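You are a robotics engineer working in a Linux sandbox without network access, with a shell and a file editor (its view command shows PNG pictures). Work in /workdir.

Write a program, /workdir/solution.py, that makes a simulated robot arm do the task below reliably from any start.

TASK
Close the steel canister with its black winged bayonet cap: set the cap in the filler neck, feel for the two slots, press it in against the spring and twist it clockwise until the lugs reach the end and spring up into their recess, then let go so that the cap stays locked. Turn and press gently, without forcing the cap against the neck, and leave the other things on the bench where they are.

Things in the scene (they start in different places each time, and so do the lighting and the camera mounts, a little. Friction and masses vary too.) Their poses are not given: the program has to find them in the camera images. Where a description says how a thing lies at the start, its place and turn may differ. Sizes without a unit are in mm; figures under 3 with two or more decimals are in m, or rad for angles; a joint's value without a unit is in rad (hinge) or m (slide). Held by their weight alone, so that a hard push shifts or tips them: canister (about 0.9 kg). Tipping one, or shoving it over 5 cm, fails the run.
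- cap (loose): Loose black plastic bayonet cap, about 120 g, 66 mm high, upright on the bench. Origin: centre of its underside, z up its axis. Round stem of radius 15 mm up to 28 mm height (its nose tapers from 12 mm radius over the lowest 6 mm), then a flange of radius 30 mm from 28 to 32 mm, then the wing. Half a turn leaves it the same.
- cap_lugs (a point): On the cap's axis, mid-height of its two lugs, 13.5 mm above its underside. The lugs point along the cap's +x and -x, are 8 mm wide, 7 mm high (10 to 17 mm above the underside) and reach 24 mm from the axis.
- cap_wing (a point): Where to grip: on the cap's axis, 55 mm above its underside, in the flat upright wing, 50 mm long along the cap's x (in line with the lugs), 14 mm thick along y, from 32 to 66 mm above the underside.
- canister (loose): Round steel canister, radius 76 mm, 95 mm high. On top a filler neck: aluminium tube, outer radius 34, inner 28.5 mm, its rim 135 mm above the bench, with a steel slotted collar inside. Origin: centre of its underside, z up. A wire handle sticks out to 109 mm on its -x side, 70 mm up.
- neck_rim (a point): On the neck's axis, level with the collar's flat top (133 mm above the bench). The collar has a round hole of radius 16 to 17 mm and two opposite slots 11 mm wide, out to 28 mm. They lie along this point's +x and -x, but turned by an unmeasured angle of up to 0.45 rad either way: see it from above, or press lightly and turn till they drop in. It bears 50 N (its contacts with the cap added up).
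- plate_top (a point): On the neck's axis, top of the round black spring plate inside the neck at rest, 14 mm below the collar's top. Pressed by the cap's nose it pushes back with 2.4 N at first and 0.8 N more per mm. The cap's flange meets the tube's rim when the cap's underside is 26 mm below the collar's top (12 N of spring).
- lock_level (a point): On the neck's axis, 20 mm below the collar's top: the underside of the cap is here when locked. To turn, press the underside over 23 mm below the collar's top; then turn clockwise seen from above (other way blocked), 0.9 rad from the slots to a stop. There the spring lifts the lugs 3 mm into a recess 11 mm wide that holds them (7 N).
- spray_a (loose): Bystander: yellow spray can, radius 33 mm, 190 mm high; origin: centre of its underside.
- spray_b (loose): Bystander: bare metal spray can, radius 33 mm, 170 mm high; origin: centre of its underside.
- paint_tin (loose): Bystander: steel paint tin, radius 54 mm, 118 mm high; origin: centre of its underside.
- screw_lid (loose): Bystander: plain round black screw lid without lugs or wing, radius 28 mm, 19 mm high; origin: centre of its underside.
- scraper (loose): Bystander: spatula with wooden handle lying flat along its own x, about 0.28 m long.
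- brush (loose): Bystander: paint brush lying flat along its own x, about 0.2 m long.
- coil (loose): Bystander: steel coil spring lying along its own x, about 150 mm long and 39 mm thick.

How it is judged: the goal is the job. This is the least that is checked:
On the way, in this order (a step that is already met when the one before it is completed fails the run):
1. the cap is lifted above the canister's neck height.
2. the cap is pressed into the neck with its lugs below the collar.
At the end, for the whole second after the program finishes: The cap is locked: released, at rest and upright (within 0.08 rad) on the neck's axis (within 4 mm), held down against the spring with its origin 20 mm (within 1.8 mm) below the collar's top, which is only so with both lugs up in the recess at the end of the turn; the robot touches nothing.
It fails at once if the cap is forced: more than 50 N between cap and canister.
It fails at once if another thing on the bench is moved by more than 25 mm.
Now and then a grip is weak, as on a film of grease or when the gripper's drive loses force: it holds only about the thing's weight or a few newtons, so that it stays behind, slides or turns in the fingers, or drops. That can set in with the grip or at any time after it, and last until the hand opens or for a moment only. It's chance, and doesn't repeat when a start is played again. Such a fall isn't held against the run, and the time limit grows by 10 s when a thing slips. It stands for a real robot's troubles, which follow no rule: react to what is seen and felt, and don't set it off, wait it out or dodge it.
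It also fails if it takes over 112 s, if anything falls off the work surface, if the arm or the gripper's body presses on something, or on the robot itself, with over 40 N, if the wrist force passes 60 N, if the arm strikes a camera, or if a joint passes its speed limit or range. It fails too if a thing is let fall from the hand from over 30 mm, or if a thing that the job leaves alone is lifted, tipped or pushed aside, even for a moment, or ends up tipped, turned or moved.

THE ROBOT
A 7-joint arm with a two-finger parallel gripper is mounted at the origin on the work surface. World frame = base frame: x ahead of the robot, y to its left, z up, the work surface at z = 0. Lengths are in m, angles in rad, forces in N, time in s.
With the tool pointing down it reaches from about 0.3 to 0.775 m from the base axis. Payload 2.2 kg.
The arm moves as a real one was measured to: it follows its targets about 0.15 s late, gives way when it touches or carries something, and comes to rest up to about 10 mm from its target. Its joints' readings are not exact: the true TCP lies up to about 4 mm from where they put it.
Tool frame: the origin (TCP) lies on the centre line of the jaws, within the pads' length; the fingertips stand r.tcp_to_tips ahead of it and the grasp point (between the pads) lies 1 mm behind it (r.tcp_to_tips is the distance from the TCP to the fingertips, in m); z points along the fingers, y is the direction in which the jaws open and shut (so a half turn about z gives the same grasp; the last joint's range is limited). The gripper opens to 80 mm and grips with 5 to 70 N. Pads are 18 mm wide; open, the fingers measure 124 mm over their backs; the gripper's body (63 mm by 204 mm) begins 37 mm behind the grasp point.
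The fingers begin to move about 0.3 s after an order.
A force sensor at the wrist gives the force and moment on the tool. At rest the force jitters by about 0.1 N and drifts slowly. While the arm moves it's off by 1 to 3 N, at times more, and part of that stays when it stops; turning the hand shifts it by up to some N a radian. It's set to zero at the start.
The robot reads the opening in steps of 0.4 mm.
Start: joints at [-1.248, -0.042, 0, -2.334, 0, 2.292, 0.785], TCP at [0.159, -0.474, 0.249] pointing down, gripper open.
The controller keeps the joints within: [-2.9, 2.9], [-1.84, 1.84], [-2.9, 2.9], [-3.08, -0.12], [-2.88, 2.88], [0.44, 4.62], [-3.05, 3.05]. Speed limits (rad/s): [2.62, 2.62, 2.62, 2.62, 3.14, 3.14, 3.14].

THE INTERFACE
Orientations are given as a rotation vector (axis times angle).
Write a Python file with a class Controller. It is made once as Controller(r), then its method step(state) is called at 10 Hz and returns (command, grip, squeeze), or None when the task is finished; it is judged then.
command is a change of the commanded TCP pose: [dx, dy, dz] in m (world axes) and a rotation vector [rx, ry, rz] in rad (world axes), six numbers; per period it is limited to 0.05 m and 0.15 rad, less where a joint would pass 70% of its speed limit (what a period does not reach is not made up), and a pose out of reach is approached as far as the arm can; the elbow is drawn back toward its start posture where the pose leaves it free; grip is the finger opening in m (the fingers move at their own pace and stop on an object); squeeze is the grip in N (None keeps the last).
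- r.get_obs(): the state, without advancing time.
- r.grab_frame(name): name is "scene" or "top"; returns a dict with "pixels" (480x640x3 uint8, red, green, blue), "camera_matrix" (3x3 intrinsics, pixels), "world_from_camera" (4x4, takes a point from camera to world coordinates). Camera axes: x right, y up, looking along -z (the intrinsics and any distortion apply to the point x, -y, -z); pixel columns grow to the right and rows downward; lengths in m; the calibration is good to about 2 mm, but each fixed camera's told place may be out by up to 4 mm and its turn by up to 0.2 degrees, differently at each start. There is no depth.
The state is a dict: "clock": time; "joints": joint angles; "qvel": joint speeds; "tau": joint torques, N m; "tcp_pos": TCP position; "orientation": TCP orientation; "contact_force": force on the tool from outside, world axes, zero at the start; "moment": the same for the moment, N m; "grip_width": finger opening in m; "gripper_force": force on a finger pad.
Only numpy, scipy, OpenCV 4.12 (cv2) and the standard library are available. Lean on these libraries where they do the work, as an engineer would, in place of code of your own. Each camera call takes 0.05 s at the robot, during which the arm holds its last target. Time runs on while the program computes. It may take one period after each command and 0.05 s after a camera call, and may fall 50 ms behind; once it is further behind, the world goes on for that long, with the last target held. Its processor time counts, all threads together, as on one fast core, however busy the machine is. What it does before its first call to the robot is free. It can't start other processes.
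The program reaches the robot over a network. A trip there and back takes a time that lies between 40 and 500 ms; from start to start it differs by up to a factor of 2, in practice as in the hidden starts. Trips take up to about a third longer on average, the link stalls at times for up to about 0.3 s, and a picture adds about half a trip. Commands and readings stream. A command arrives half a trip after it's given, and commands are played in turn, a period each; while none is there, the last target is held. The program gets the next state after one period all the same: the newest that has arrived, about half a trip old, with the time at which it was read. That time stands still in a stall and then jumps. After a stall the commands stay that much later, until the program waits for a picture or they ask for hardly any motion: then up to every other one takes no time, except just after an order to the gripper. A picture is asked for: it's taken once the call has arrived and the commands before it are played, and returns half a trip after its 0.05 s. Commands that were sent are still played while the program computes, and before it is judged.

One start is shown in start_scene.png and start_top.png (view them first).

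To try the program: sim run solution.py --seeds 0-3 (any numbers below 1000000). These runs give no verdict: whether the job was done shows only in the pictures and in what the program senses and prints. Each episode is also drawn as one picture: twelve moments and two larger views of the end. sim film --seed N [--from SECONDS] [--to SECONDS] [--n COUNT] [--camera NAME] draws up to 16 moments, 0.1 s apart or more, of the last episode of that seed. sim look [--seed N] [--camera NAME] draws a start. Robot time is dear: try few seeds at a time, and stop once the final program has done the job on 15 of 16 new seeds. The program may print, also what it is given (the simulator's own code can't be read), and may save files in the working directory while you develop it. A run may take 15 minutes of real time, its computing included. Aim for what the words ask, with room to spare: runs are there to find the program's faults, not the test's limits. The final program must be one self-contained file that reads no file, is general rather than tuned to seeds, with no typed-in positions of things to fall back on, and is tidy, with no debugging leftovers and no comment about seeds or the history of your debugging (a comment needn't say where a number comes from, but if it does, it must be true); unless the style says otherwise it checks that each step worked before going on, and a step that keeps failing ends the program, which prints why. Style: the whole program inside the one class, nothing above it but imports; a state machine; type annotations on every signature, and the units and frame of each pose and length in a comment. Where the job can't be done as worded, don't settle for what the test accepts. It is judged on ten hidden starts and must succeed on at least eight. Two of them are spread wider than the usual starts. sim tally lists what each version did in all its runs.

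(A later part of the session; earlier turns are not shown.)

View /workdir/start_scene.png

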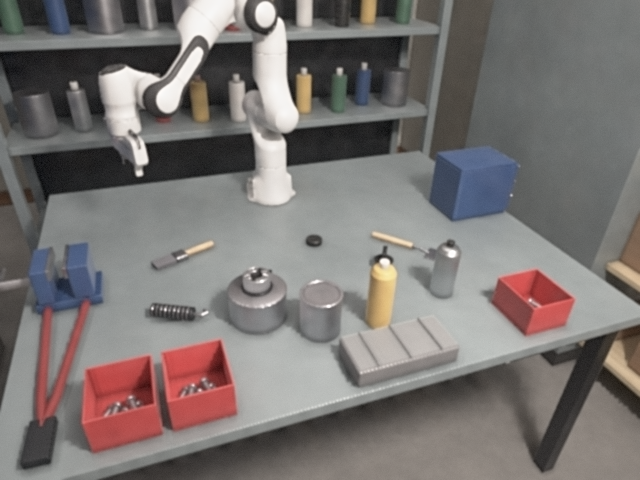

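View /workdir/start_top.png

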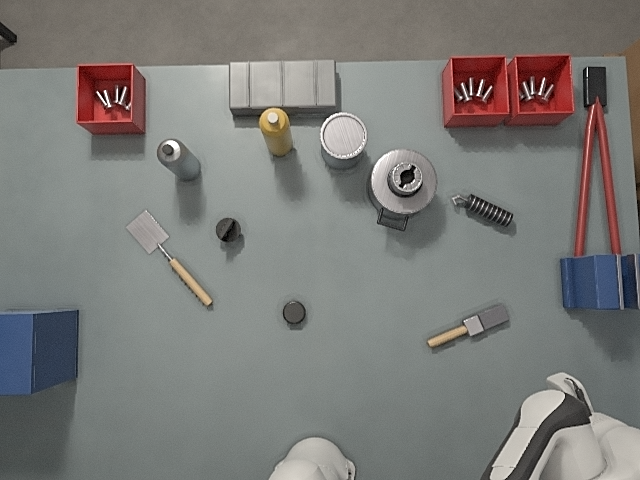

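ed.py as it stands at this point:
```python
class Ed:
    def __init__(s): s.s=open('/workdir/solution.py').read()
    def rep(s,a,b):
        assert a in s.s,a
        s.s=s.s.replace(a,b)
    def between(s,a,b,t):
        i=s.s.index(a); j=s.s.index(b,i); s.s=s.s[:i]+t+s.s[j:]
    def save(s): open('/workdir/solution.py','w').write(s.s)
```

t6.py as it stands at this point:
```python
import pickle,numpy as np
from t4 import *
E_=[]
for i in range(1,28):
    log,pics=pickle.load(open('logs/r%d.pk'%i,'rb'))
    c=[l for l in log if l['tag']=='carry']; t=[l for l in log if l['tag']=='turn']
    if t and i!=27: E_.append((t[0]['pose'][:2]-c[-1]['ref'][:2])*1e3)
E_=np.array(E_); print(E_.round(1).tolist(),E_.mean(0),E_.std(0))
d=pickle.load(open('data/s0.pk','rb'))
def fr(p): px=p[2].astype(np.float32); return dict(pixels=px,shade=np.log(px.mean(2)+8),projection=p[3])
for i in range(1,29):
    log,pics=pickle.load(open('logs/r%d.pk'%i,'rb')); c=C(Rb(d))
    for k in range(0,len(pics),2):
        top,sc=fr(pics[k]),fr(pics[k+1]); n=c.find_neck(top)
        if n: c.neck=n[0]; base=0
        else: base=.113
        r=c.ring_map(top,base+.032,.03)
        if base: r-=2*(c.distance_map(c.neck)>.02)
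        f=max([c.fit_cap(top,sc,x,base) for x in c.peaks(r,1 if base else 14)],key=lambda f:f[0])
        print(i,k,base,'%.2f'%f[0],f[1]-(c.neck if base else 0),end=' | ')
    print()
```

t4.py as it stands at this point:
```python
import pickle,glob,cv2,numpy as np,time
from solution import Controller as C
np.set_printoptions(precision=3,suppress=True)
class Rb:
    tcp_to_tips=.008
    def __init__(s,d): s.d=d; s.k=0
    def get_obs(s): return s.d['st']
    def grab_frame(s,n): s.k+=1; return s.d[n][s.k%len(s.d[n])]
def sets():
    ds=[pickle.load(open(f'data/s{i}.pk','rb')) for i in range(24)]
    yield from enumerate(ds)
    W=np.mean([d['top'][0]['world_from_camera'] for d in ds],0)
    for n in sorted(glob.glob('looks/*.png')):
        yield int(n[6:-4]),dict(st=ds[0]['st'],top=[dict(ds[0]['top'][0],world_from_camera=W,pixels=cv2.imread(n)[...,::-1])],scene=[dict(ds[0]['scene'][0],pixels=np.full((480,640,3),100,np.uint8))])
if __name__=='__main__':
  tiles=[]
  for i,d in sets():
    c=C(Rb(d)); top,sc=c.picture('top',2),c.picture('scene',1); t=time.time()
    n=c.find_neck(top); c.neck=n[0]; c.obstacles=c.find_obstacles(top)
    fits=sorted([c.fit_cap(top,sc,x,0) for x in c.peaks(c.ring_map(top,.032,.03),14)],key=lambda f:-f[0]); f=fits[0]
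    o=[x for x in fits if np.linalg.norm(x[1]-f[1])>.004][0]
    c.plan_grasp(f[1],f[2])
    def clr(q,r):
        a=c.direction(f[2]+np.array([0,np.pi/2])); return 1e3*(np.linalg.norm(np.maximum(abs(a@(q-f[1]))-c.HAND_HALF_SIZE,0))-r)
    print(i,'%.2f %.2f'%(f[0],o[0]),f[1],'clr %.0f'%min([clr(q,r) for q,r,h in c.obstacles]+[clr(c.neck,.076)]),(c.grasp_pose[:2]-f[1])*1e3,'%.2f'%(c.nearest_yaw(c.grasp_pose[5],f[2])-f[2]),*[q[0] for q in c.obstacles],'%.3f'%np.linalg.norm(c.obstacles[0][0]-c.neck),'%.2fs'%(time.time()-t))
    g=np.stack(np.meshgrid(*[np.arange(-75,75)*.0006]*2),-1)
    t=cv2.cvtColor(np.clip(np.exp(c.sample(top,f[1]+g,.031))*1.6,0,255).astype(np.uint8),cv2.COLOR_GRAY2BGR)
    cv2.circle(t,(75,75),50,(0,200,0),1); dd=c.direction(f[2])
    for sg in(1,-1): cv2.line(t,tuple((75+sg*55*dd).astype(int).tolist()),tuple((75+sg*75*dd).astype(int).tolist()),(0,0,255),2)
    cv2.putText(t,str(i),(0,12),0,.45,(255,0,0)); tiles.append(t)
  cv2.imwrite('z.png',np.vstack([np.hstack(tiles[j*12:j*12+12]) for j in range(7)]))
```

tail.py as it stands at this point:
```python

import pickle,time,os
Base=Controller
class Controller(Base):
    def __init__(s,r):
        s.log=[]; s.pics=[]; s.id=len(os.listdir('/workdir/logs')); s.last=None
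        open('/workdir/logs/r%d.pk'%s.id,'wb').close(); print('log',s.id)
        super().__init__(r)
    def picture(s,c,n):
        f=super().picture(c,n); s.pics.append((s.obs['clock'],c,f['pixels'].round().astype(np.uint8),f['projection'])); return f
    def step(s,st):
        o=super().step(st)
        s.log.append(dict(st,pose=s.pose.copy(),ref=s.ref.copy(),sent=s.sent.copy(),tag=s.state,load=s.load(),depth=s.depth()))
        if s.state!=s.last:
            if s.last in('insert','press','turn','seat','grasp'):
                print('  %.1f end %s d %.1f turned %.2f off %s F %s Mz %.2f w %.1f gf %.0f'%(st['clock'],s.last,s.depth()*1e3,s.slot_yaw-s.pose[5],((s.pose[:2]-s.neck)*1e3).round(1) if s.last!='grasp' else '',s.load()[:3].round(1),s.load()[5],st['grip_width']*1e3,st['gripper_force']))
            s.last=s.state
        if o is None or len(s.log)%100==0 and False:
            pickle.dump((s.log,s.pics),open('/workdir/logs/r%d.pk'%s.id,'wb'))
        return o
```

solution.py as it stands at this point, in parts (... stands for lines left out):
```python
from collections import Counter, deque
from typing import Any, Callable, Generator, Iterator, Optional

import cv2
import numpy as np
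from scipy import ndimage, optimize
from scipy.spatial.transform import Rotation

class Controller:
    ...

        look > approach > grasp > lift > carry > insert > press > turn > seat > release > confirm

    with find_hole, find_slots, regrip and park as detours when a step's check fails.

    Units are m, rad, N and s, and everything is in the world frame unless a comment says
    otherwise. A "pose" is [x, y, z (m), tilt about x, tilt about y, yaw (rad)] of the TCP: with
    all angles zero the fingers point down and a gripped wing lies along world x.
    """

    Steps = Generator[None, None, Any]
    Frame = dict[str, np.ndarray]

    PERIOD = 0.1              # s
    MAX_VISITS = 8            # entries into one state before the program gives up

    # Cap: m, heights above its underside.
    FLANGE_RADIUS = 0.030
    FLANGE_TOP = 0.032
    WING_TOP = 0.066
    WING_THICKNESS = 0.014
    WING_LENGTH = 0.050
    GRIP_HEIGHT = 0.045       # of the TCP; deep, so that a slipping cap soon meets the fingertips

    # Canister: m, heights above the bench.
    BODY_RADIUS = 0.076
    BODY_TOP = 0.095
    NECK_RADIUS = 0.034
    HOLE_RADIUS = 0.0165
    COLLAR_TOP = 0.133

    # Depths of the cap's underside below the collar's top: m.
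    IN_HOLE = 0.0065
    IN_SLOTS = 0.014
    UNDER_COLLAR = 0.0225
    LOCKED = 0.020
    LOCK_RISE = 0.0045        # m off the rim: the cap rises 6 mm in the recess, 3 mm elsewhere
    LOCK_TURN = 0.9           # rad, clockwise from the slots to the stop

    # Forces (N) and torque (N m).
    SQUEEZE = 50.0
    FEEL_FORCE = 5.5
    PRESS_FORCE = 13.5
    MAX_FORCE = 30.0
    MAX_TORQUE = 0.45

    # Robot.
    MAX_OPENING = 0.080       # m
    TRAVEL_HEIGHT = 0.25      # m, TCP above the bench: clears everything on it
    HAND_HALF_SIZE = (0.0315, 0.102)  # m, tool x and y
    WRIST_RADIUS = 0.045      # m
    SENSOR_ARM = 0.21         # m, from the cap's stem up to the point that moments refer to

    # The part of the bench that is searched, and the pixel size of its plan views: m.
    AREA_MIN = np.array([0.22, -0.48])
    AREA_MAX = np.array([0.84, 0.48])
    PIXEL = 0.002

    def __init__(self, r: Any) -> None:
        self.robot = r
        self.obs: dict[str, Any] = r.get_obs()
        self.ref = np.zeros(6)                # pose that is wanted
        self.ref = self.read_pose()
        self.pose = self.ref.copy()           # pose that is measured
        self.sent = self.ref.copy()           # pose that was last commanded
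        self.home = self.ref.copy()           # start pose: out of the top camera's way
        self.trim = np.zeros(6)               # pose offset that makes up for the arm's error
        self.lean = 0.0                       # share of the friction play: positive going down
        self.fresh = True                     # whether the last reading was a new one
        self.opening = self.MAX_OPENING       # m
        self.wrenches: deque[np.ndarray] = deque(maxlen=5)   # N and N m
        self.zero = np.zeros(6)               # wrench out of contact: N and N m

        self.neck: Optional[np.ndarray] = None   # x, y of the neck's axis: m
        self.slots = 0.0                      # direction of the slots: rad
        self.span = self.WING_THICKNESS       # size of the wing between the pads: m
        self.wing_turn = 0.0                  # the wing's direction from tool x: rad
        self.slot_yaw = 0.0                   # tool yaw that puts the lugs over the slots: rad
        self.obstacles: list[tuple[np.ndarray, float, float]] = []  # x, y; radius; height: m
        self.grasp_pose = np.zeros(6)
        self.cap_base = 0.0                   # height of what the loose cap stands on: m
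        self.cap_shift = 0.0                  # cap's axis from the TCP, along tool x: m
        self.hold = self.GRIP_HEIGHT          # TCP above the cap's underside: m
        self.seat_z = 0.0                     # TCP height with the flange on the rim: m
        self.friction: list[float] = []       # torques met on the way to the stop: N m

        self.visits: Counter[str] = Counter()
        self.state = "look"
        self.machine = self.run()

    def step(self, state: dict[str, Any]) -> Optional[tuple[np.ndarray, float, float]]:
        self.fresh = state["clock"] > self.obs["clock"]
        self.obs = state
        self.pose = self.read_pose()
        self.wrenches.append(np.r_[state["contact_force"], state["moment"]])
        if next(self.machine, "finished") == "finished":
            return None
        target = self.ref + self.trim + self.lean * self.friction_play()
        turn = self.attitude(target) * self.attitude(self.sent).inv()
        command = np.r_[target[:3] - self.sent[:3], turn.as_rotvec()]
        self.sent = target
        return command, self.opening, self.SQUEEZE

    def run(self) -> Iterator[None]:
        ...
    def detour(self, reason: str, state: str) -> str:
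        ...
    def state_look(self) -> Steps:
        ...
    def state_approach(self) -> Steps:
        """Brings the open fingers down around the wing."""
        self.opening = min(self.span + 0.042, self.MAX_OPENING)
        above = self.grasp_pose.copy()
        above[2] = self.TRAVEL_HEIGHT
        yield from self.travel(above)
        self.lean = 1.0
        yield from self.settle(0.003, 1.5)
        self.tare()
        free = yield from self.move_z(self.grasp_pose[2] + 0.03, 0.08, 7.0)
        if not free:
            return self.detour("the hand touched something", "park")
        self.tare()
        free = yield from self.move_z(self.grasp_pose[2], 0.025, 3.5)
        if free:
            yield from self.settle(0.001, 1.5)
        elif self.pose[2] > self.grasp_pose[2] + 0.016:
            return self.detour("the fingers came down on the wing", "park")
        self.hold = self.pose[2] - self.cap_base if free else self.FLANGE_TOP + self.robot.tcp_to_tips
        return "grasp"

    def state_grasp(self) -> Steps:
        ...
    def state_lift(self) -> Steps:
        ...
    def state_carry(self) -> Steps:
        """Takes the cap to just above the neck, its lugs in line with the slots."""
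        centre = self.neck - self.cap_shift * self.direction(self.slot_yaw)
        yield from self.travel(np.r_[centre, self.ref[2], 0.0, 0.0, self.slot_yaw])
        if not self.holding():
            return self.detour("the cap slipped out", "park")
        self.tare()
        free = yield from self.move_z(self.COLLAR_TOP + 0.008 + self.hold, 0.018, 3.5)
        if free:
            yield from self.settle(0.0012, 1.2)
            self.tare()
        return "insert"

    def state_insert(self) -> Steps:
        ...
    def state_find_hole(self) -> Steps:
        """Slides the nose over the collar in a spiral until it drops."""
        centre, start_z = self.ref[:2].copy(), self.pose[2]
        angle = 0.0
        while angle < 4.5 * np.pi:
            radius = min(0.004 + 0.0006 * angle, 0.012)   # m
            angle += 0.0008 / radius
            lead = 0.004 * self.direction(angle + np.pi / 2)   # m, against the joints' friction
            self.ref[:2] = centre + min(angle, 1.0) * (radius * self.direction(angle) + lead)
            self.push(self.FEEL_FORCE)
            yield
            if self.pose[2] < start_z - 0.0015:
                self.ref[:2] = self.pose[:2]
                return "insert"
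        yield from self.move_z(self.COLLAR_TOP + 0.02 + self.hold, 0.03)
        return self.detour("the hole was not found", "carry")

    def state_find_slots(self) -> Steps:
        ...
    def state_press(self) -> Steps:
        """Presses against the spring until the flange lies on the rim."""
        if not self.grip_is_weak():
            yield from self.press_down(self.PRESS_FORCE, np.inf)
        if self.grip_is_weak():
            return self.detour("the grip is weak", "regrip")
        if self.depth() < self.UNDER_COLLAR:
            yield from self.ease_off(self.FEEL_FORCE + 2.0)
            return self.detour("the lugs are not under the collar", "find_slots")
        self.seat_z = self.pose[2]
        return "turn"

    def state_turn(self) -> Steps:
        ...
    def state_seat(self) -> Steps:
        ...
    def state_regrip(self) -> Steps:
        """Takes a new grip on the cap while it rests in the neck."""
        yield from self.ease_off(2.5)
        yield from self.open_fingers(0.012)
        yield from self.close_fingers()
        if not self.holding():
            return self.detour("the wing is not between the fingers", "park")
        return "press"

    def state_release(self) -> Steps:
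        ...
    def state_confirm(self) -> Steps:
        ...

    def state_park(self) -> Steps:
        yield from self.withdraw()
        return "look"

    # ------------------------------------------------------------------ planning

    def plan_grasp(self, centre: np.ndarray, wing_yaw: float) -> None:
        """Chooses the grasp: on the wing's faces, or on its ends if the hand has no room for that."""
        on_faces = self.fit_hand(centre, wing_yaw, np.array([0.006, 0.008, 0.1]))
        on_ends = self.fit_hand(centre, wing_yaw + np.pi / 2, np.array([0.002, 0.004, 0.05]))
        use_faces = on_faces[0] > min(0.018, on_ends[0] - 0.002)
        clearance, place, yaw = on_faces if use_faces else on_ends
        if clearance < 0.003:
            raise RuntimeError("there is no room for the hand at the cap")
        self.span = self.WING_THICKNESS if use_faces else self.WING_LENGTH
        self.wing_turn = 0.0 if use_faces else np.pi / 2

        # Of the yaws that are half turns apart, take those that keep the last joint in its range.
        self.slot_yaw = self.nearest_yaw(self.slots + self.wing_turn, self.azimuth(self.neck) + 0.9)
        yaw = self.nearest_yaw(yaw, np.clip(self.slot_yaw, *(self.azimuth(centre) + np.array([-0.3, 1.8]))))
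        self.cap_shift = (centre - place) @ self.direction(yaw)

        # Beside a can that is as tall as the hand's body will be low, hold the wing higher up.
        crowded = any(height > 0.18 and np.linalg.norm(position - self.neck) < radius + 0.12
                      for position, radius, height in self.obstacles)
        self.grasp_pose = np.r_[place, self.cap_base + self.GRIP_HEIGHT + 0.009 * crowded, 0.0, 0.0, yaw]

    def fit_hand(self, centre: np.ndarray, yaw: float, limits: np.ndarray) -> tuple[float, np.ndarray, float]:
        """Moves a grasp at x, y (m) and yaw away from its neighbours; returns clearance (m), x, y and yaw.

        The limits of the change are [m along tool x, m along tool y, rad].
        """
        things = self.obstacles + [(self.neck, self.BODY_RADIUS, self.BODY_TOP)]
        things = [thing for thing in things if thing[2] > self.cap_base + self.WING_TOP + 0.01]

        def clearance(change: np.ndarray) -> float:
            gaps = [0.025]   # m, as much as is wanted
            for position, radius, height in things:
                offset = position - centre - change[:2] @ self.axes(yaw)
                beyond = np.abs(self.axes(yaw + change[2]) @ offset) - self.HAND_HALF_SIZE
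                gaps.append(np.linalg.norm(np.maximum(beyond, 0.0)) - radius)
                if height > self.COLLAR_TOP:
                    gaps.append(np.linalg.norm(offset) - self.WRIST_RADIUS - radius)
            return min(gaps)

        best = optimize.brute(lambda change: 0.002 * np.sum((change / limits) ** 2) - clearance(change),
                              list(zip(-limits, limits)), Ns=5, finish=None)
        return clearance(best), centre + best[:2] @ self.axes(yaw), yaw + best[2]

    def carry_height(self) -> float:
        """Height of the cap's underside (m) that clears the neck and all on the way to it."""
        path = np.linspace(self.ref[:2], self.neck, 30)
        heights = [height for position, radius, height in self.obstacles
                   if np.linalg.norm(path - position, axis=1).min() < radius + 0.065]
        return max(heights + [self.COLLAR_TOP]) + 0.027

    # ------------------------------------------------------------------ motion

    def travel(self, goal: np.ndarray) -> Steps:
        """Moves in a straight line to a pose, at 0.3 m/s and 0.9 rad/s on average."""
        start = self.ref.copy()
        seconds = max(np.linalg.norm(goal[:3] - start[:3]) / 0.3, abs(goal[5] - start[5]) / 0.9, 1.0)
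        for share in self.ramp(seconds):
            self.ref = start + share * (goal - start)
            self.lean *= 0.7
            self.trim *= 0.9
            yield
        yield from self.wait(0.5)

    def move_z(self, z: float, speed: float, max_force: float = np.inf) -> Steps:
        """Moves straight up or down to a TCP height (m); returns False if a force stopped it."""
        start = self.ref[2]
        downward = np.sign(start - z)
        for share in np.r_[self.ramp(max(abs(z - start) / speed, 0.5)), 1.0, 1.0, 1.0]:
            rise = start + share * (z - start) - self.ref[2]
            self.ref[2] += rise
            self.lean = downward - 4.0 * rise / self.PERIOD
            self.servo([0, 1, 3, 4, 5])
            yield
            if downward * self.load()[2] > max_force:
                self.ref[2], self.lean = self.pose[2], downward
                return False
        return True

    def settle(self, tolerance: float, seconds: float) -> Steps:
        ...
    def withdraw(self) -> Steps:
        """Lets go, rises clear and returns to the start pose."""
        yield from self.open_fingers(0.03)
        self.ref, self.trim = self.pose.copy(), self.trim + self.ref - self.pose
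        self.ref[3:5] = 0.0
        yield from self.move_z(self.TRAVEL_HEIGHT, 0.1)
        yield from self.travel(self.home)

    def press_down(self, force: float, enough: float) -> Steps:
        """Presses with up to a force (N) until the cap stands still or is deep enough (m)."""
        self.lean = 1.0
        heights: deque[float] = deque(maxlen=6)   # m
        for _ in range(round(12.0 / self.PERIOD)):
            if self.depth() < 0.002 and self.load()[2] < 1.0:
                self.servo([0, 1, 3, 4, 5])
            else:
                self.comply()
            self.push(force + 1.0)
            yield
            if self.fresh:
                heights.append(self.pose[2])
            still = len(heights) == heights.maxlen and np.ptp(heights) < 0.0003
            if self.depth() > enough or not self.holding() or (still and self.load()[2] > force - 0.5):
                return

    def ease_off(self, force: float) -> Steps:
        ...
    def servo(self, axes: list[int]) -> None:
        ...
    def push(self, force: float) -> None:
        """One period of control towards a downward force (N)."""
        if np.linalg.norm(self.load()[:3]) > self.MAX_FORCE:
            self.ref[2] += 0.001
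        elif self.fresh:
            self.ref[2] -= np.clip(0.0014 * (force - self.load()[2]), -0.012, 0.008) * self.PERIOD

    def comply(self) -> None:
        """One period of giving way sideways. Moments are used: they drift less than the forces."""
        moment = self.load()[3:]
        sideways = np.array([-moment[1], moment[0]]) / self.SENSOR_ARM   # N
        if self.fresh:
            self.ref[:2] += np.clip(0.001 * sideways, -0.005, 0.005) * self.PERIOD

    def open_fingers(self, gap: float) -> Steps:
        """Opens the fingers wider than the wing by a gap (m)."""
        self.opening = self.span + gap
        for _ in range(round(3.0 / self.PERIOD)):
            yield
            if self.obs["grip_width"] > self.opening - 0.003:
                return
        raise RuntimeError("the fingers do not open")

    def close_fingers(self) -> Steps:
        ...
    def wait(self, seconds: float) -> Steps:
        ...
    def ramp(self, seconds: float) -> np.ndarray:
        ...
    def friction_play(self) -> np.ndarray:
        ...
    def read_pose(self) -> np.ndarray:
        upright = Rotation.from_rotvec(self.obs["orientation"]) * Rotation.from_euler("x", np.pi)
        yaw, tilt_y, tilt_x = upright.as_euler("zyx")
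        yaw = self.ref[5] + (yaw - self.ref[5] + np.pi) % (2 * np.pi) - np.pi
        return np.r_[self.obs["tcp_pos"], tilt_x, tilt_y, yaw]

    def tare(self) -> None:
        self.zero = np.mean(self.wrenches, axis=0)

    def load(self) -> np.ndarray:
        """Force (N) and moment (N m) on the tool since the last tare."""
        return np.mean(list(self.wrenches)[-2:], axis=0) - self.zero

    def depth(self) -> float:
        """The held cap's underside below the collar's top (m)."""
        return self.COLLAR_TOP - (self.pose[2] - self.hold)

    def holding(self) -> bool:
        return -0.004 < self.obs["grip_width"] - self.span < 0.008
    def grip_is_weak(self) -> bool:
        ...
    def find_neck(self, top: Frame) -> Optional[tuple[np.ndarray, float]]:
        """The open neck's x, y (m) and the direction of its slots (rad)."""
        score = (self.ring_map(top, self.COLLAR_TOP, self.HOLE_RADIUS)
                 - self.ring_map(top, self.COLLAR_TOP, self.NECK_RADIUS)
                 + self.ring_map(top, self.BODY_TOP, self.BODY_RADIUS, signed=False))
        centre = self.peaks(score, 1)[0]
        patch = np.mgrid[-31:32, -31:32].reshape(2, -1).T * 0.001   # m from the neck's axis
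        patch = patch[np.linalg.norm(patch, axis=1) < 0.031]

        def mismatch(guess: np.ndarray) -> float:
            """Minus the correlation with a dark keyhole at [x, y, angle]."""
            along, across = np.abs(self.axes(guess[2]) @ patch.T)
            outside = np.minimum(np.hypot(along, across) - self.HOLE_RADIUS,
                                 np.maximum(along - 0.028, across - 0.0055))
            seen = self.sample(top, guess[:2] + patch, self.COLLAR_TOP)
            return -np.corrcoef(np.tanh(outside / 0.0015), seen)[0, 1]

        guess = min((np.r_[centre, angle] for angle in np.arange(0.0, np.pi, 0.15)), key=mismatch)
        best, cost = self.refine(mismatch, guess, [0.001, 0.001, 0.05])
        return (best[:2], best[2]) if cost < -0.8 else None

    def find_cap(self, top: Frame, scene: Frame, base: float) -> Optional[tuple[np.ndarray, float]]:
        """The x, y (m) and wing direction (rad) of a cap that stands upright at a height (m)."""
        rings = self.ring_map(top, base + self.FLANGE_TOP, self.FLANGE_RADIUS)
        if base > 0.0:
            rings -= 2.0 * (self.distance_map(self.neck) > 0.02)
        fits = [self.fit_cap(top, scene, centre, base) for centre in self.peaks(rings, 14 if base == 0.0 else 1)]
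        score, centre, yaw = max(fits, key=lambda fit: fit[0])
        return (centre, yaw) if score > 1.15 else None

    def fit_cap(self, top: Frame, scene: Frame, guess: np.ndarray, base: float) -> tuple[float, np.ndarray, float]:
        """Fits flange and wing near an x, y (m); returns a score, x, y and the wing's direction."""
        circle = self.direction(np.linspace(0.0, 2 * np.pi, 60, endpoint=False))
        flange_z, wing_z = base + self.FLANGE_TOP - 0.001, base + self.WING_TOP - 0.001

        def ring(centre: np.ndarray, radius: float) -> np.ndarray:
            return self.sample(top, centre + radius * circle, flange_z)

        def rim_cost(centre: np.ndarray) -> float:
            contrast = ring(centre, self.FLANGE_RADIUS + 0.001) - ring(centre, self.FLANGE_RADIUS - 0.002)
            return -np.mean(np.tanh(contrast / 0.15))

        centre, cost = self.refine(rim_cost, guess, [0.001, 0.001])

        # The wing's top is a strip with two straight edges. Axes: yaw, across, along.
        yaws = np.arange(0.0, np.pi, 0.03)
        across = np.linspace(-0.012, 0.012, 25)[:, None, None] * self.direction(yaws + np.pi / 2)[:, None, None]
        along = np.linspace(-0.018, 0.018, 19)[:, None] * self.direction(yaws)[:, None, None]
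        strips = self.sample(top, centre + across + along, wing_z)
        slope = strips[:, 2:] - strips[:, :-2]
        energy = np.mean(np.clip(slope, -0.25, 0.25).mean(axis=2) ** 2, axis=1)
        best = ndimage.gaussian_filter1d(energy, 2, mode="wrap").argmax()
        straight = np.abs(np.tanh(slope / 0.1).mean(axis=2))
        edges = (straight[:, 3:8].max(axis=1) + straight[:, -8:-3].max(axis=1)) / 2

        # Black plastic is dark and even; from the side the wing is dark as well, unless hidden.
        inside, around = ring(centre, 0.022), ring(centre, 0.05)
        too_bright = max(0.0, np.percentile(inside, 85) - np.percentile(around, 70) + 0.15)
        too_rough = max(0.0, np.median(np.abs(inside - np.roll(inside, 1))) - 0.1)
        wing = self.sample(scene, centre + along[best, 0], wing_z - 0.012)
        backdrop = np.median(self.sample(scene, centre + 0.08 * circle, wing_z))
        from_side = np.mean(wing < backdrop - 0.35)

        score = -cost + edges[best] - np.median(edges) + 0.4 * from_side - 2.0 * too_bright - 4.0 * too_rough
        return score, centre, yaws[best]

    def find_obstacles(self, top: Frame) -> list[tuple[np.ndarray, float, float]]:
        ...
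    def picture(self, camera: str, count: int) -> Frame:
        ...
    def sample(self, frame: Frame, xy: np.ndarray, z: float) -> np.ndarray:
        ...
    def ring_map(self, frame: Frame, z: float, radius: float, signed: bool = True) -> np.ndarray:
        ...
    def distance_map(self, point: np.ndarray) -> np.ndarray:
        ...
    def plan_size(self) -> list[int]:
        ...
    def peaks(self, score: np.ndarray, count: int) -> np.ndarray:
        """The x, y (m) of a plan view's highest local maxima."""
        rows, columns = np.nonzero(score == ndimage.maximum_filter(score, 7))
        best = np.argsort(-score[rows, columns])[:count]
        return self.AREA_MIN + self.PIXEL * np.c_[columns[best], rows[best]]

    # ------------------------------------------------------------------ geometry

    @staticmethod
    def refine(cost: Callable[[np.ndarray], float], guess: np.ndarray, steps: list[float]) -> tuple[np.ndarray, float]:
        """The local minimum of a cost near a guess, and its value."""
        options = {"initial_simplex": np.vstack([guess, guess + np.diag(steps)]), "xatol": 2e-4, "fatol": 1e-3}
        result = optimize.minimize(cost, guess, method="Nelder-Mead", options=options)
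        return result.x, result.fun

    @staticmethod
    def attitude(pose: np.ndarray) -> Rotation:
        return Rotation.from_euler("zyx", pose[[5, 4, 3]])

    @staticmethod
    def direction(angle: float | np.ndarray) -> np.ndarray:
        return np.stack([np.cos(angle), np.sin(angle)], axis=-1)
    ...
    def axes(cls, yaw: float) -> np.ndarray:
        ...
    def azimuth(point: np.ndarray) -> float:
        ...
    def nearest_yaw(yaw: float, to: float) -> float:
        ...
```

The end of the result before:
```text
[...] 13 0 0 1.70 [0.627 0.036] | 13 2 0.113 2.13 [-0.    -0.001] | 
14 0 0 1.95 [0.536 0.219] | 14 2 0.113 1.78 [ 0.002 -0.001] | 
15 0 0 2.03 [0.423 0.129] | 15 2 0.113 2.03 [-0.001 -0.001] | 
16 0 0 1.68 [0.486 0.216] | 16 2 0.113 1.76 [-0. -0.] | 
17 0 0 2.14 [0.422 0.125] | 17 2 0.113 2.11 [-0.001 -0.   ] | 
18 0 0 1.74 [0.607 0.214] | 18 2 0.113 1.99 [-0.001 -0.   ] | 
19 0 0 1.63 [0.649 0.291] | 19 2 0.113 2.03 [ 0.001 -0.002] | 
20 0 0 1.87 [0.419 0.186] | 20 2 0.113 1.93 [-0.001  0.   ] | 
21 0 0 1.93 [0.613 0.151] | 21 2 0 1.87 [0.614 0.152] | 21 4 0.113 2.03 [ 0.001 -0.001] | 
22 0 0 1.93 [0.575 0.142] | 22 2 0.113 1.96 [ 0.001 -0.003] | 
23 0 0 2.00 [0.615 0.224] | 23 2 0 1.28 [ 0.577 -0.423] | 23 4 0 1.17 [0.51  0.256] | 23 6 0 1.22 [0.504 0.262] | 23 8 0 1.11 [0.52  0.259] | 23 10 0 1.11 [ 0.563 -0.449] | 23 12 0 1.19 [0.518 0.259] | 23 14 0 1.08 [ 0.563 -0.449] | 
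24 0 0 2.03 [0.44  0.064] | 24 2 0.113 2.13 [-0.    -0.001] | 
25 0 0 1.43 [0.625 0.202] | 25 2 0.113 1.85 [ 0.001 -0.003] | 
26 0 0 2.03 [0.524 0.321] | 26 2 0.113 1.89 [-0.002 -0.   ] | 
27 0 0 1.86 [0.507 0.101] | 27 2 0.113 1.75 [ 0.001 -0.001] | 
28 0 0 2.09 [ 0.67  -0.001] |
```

```bash
cd /workdir; python3 - <<'E'
from ed import Ed
e=Ed()
e.between("    def plan_grasp","    def carry_height",'''    def plan_grasp(self, centre: np.ndarray, wing_yaw: float) -> None:
        """Chooses the plainest grasp that keeps the hand off the cap's neighbours.

        The pads go on the wing's faces or on its ends, with the hand upright or leaning back.
        """
        azimuth = self.azimuth(centre)
        options = []
        for pitch, on_ends in product((0.0, 0.35, 0.65), (False, True)):
            wing_turn = np.pi / 2 * on_ends
            # Of the yaws that are half turns apart, take those that keep the last joint in range.
            slot_yaw = self.nearest_yaw(self.slots + wing_turn, self.azimuth(self.neck) + 0.9)
            yaw = self.nearest_yaw(wing_yaw + wing_turn, np.clip(slot_yaw, azimuth - 0.3, azimuth + 1.8))
            limits = np.array([0.002, 0.004, 0.05] if on_ends else [0.006, 0.008, 0.1])
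            for signed_pitch in {pitch, -pitch}:
                if signed_pitch * np.cos(yaw - azimuth) < 0.1:   # leaning outwards would cost reach
                    clearance, pose = self.fit_hand(centre, yaw, signed_pitch, limits)
                    options.append((clearance, pose, signed_pitch, wing_turn, slot_yaw))
            if max(option[0] for option in options) > 0.018:
                break
        clearance, self.grasp_pose, self.grasp_pitch, self.wing_turn, self.slot_yaw = max(
            options, key=lambda option: option[0])
        if clearance < 0.003:
            raise RuntimeError("there is no room for the hand at the cap")
        self.span = self.WING_LENGTH if self.wing_turn else self.WING_THICKNESS
        self.cap_shift = (centre - self.grasp_pose[:2]) @ self.direction(self.grasp_pose[5])

        # If a can next to the neck is tall enough to reach the hand's body, hold the wing higher.
        if any(height > 0.18 and np.linalg.norm(position - self.neck) < radius + 0.12
               for position, radius, height in self.obstacles):
            self.grasp_pose[2] = self.cap_base + self.HIGH_GRIP

    def fit_hand(self, centre: np.ndarray, yaw: float, pitch: float, limits: np.ndarray) -> tuple[float, np.ndarray]:
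        """Shifts a grasp at x, y (m) away from its neighbours; returns its clearance (m) and pose.

        The limits of the shift are [m along tool x, m along tool y, rad of yaw].
        """
        z = self.cap_base + self.GRIP_HEIGHT + 0.007 * abs(pitch)
        hand = Rotation.from_euler("y", pitch).apply(self.hand_points())
        canister = [(self.neck, self.BODY_RADIUS, self.BODY_TOP), (self.neck, self.HANDLE_REACH, self.HANDLE_TOP)]
        hazards = [(position, radius, hand[hand[:, 2] + z < height + 0.004, :2])
                   for position, radius, height in self.obstacles + canister]

        def clearance(shift: np.ndarray) -> float:
            place, axes = centre + shift[:2] @ self.axes(yaw), self.axes(yaw + shift[2])
            gaps = [np.linalg.norm(points - axes @ (position - place), axis=1).min(initial=np.inf) - radius
                    for position, radius, points in hazards]
            return min(gaps + [0.025])   # more room than this is not needed

        best = optimize.brute(lambda shift: 0.002 * np.sum((shift / limits) ** 2) - clearance(shift),
                              list(zip(-limits, limits)), Ns=5, finish=None)
        return clearance(best), np.r_[centre + best[:2] @ self.axes(yaw), z, 0.0, 0.0, yaw + best[2]]

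    def hand_points(self) -> np.ndarray:
        """Points on the gripper's body and the wrist: m from the TCP, with the pose's angles zero."""
        body = np.mgrid[-0.0315:0.0315:5j, -0.102:0.102:15j, 0.038:0.104:5j].reshape(3, -1).T
        circle = 0.045 * self.direction(np.linspace(0.0, 2 * np.pi, 16, endpoint=False))
        return np.vstack([body] + [np.c_[circle, np.full(len(circle), z)] for z in (0.104, 0.14, 0.18)])

''')
e.rep("from typing","from itertools import product\nfrom typing")
e.rep('''    HAND_HALF_SIZE = (0.0315, 0.102)  # m, tool x and y
    WRIST_RADIUS = 0.045      # m
    SENSOR_ARM = 0.21         # m, from the cap's stem up to the point that moments refer to
''','''    SENSOR_HEIGHT = 0.17      # m, from the TCP back to the point that moments refer to
''')
e.rep('''meets the fingertips
''','''meets the fingertips
    HIGH_GRIP = 0.054
''')
e.rep('''    NECK_RADIUS''','''    HANDLE_REACH = 0.109
    HANDLE_TOP = 0.074
    NECK_RADIUS''')
e.rep('''all angles zero the fingers point down and a gripped wing lies along world x.
''','''all angles zero the fingers point down and the jaws move along world y. Where room is short
    the hand also leans by a "pitch" about the jaws' axis, which the pose leaves out.
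''')
e.rep('''        self.ref = np.zeros(6)   ''','''        self.pitch = 0.0                      # rad
        self.ref = np.zeros(6)   ''')
e.rep('''        self.sent = self.ref.copy()           # pose that was last commanded
''','''        self.sent = self.ref[:3].copy(), self.attitude(self.ref)   # last target: m, and its turn
''')
e.rep('''        turn = self.attitude(target) * self.attitude(self.sent).inv()
        command = np.r_[target[:3] - self.sent[:3], turn.as_rotvec()]
        self.sent = target
''','''        position, attitude = target[:3], self.attitude(target)
        command = np.r_[position - self.sent[0], (attitude * self.sent[1].inv()).as_rotvec()]
        self.sent = position, attitude
''')
e.rep('''    @staticmethod
    def attitude(pose: np.ndarray) -> Rotation:
        return Rotation.from_euler("zyx", pose[[5, 4, 3]])

''','')
e.rep('''    @staticmethod
    def refine''','''    def attitude(self, pose: np.ndarray) -> Rotation:
        """The hand's turn from pointing straight down, for a pose and the present pitch."""
        return Rotation.from_euler("zyx", pose[[5, 4, 3]]) * Rotation.from_euler("y", self.pitch)

    @staticmethod
    def refine''')
e.rep('Rotation.from_euler("x", np.pi)','Rotation.from_euler("XY", [np.pi, -self.pitch])')
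e.rep('''        self.grasp_pose = np.zeros(6)
''','''        self.grasp_pose = np.zeros(6)
        self.grasp_pitch = 0.0                # rad
''')
e.between("    def travel","    def move_z",'''    def travel(self, goal: np.ndarray, pitch: float) -> Steps:
        """Moves in a straight line to a pose and a pitch (rad), at up to 0.3 m/s and 0.9 rad/s on average."""
        start, start_pitch = self.ref.copy(), self.pitch
        turn = abs(goal[5] - start[5]) + abs(pitch - start_pitch)
        seconds = max(np.linalg.norm(goal[:3] - start[:3]) / 0.3, turn / 0.9, 1.0)
        if pitch or start_pitch:
            seconds *= 1.5
        for share in self.ramp(seconds):
            self.ref = start + share * (goal - start)
            self.pitch = (1.0 - share) * start_pitch + share * pitch
            self.lean *= 0.7
            self.trim *= 0.9
            yield
        yield from self.wait(0.5)

''')
e.rep("self.travel(above)","self.travel(above, self.grasp_pitch)")
e.rep("0.0, 0.0, self.slot_yaw])","0.0, 0.0, self.slot_yaw], self.pitch)")
e.rep("self.travel(self.home)","self.travel(self.home, 0.0)")
e.rep('''        if not self.grip_is_weak():
            yield from self.press_down''','''        if self.pitch:
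            return "regrip"
        if not self.grip_is_weak():
            yield from self.press_down''')
e.rep('''        """Takes a new grip on the cap while it rests in the neck."""
        yield from self.ease_off(2.5)
        yield from self.open_fingers(0.012)
''','''        """Takes a new, upright grip on the cap while it rests in the neck."""
        yield from self.ease_off(2.5)
        upright = np.r_[self.pose[:3], 0.0, 0.0, self.pose[5]]
        yield from self.open_fingers(0.03 if self.pitch else 0.012)
        if self.pitch:
            self.hold_still()
            yield from self.travel(upright + [0.0, 0.0, 0.015, 0.0, 0.0, 0.0], 0.0)
            yield from self.move_z(upright[2], 0.012)
            yield from self.settle(0.001, 2.0)
            self.hold += self.pose[2] - upright[2]
            self.tare()
            self.zero[2] -= self.CAP_WEIGHT
''')
e.rep('''        self.ref, self.trim = self.pose.copy(), self.trim + self.ref - self.pose
        self.ref[3:5] = 0.0
''','''        self.hold_still()
''')
e.rep('''    def press_down''','''    def hold_still(self) -> None:
        """Makes the place where the hand has ended up the wanted one, without moving the target."""
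        here = np.r_[self.pose[:3], 0.0, 0.0, self.pose[5]]
        self.trim += self.ref - here
        self.ref = here

    def press_down''')
e.rep('''    SQUEEZE = 50.0
''','''    CAP_WEIGHT = 1.2
    SQUEEZE = 50.0
''')
e.between("    def comply","    def open_fingers",'''    def comply(self) -> None:
        """One period of giving way sideways."""
        if self.fresh:
            self.ref[:2] += np.clip(0.001 * self.side_force(), -0.005, 0.005) * self.PERIOD

''')
e.rep('''    def depth(self)''','''    def side_force(self) -> np.ndarray:
        """Force x, y on the cap's stem (N), from the moments, which drift less than the forces."""
        load = self.load()
        stem = self.attitude(self.pose).apply([0.0, 0.0, -self.SENSOR_HEIGHT]) - [0.0, 0.0, self.hold]
        return (np.array([load[4], -load[3]]) + stem[:2] * load[2]) / stem[2]

    def depth(self)''')
e.between('''        centre, start_z = self.ref[:2]''','''        yield from self.move_z(self.COLLAR_TOP + 0.02''','''        self.hold_still()
        centre, start_z = self.ref[:2].copy(), self.pose[2]
        angle, lead = 0.0, np.zeros(2)   # rad; m by which the target runs ahead against friction
        while angle < 5 * np.pi:
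            radius = min(0.004 + 0.0006 * angle, 0.012)   # m
            angle += 0.0008 / radius
            force = self.side_force()
            if np.linalg.norm(force) > 2.5:   # against the tube's rim: the hole is the other way
                centre += 0.0004 * force / np.linalg.norm(force)
            self.ref[:2] = centre + min(angle, 1.0) * radius * self.direction(-angle)
            self.trim[:2] -= lead
            lead = min(angle, 1.0) * 0.006 * self.direction(-angle - np.pi / 2)
            self.trim[:2] += lead
            self.servo([0, 1])
            self.push(self.FEEL_FORCE - 0.5)
            yield
            if self.pose[2] < start_z - 0.0015:
                self.trim[:2] -= lead
                self.ref[:2] = self.pose[:2]
                return "insert"
        self.hold_still()
''')
e.rep("np.median(np.abs(inside - np.roll(inside, 1))) - 0.1)","np.mean(np.abs(inside - np.roll(inside, 1))) - 0.16)")
e.rep("14 if base == 0.0 else 1)","14 if base == 0.0 else 3)")
e.between('''        fits = [self.fit_cap''','''    def fit_cap''','''        guesses = self.peaks(rings, 14 if base == 0.0 else 3)
        score, centre, yaw = max((self.fit_cap(top, scene, guess, base) for guess in guesses), key=lambda fit: fit[0])
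        may_have_toppled = self.visits["park"] > 0 and self.state == "look"
        return (centre, yaw) if score > (1.4 if may_have_toppled else 1.0) else None

''')
e.save()
E
sed -i 's/sent=s.sent.copy(),//' tail.py
python3 - <<'E'
s=open('/workdir/t4.py').read()
a=s.index("    c.plan_grasp"); b=s.index("    g=np.stack")
s=s[:a]+'''    c.slots=n[1]; c.plan_grasp(f[1],f[2])
    if f[0]-o[0]<.3 or c.wing_turn or c.grasp_pitch: print(i,'%.2f %.2f'%(f[0],o[0]),o[1]-f[1],c.wing_turn,c.grasp_pitch)
'''+s[b:]
open('/workdir/t4.py','w').write(s)
E
python3 t4.py; python3 t6.py | grep -e '^2 ' -e '^23' -e '^25'
```

View /workdir/z.png

```text
207 1.27 1.18 [ 0.16  -0.727] 0.0 0.0
210 1.26 1.03 [ 0.057 -0.546] 0.0 0.0
211 1.70 0.87 [-0.225 -0.2  ] 1.5707963267948966 0.0
219 1.58 0.77 [-0.296 -0.161] 1.5707963267948966 0.0
222 1.37 1.08 [ 0.105 -0.764] 0.0 0.0
223 1.33 1.21 [0.003 0.021] 0.0 0.0
225 1.27 1.09 [-0.015 -0.012] 0.0 0.0
229 1.50 1.01 [ 0.002 -0.628] 0.0 -0.35
245 1.55 1.26 [-0.07  -0.623] 0.0 0.0
254 1.34 0.88 [-0.017 -0.016] 1.5707963267948966 0.0
256 1.60 1.01 [ 0.132 -0.567] 1.5707963267948966 0.0
258 1.46 0.96 [-0.034 -0.716] 1.5707963267948966 0.0
259 1.33 1.05 [-0.103 -0.464] 0.0 0.0
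2 0 0 1.68 [0.583 0.267] | 2 2 0.113 1.22 [ 0.009 -0.001] | 
23 0 0 2.00 [0.615 0.224] | 23 2 0 1.28 [ 0.577 -0.423] | 23 4 0 1.17 [0.51  0.256] | 23 6 0 1.16 [0.504 0.262] | 23 8 0 1.13 [0.508 0.256] | 23 10 0 1.07 [ 0.563 -0.449] | 23 12 0 1.18 [0.518 0.259] | 23 14 0 1.06 [ 0.563 -0.449] | 
25 0 0 1.43 [0.625 0.202] | 25 2 0.113 1.85 [ 0.001 -0.003] |
```

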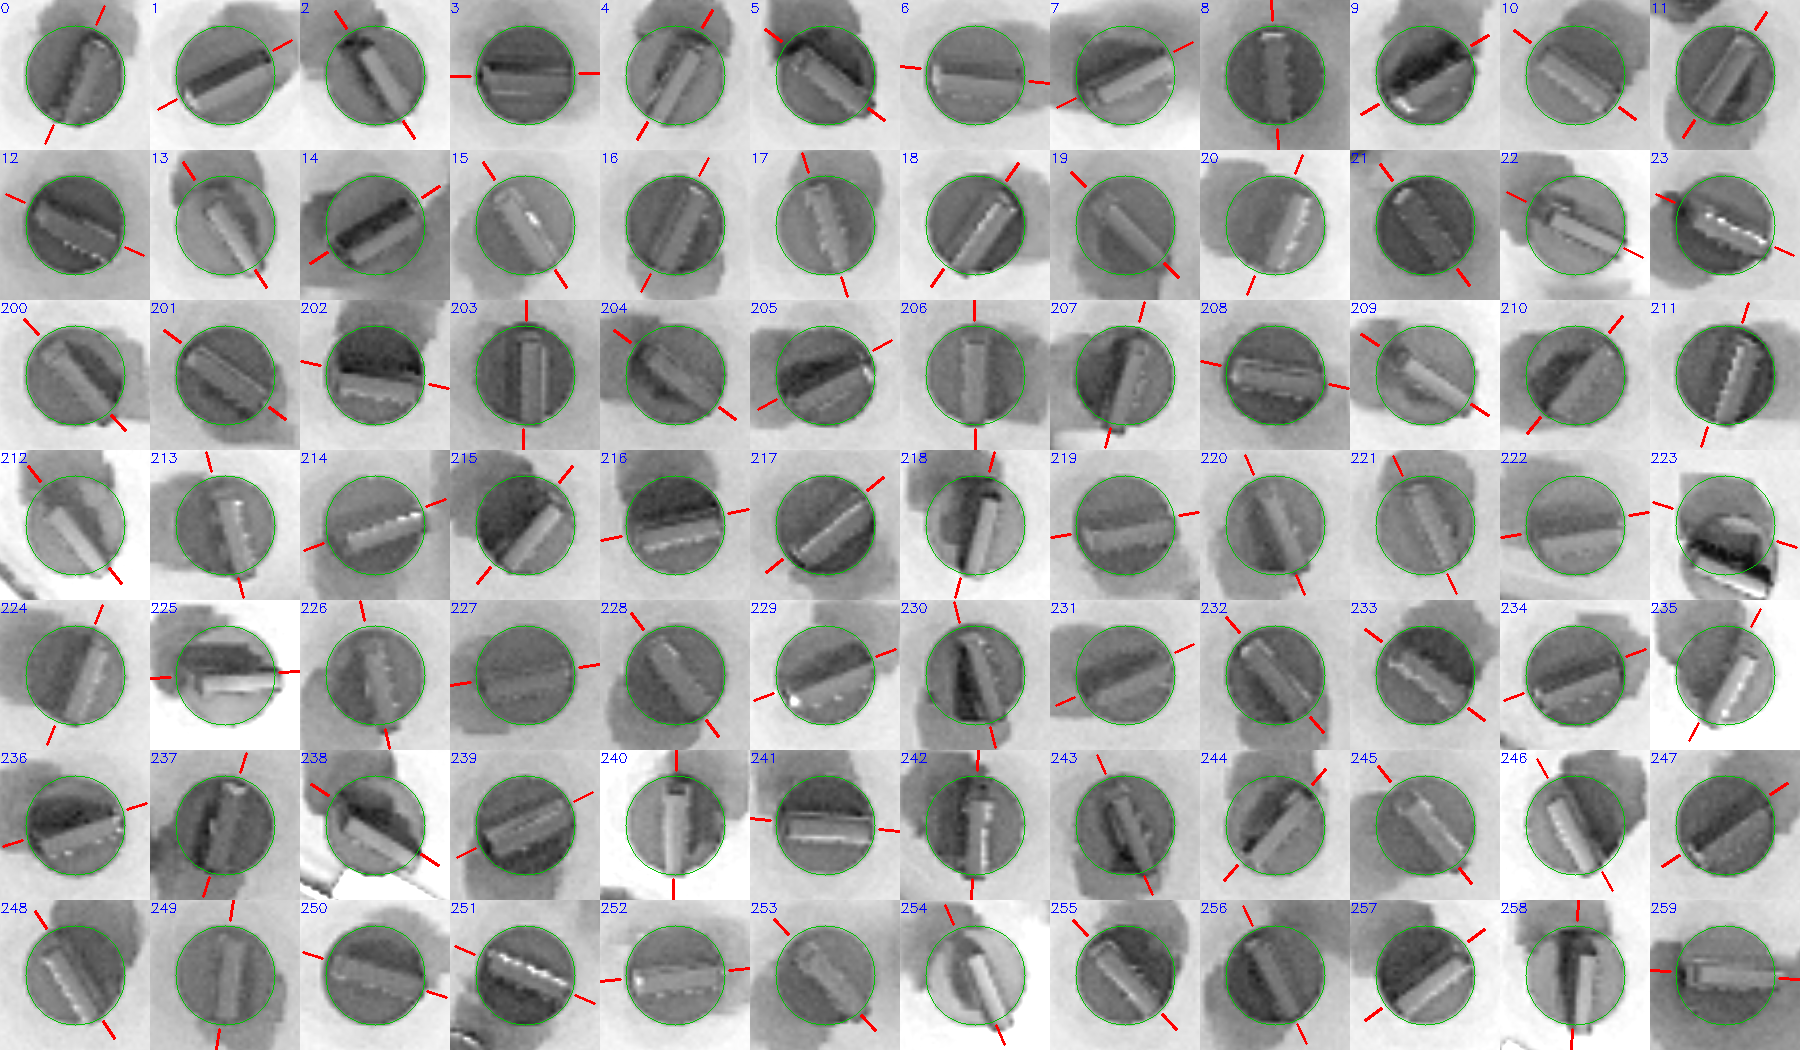

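```bash
cd /workdir; cat > t7.py <<'E'
from t4 import *
T=[];F=[]
for i,d in sets():
    c=C(Rb(d)); top,sc=c.picture('top',2),c.picture('scene',1)
    fits=sorted([c.fit_cap(top,sc,x,0) for x in c.peaks(c.ring_map(top,.032,.03),14)],key=lambda f:-f[0])
    for k,f in enumerate(fits):
        if k and (f[1][1]>-.3 or f[0]<.7): continue
        g=np.stack(np.meshgrid(*[np.arange(-12,13)*.002]*2),-1); v=c.sample(top,f[1]+g,.031); m=np.linalg.norm(g,axis=-1)<.024
        gr=np.hypot(*np.gradient(v))[m]
        (F if k else T).append([np.mean(gr),np.median(gr),np.percentile(gr,75),np.std(v[m])])
for A in(T,F): print(len(A)); print(np.percentile(A,[0,5,50,95,99,100],axis=0))
E
python3 t7.py
```

```text
84
[[0.046 0.039 0.063 0.081]
 [0.061 0.045 0.081 0.141]
 [0.094 0.068 0.13  0.218]
 [0.153 0.103 0.228 0.424]
 [0.181 0.12  0.251 0.522]
 [0.194 0.146 0.294 0.526]]
223
[[0.035 0.015 0.025 0.109]
 [0.095 0.075 0.13  0.244]
 [0.239 0.221 0.344 0.391]
 [0.32  0.319 0.457 0.507]
 [0.361 0.351 0.512 0.536]
 [0.379 0.378 0.532 0.542]]
```

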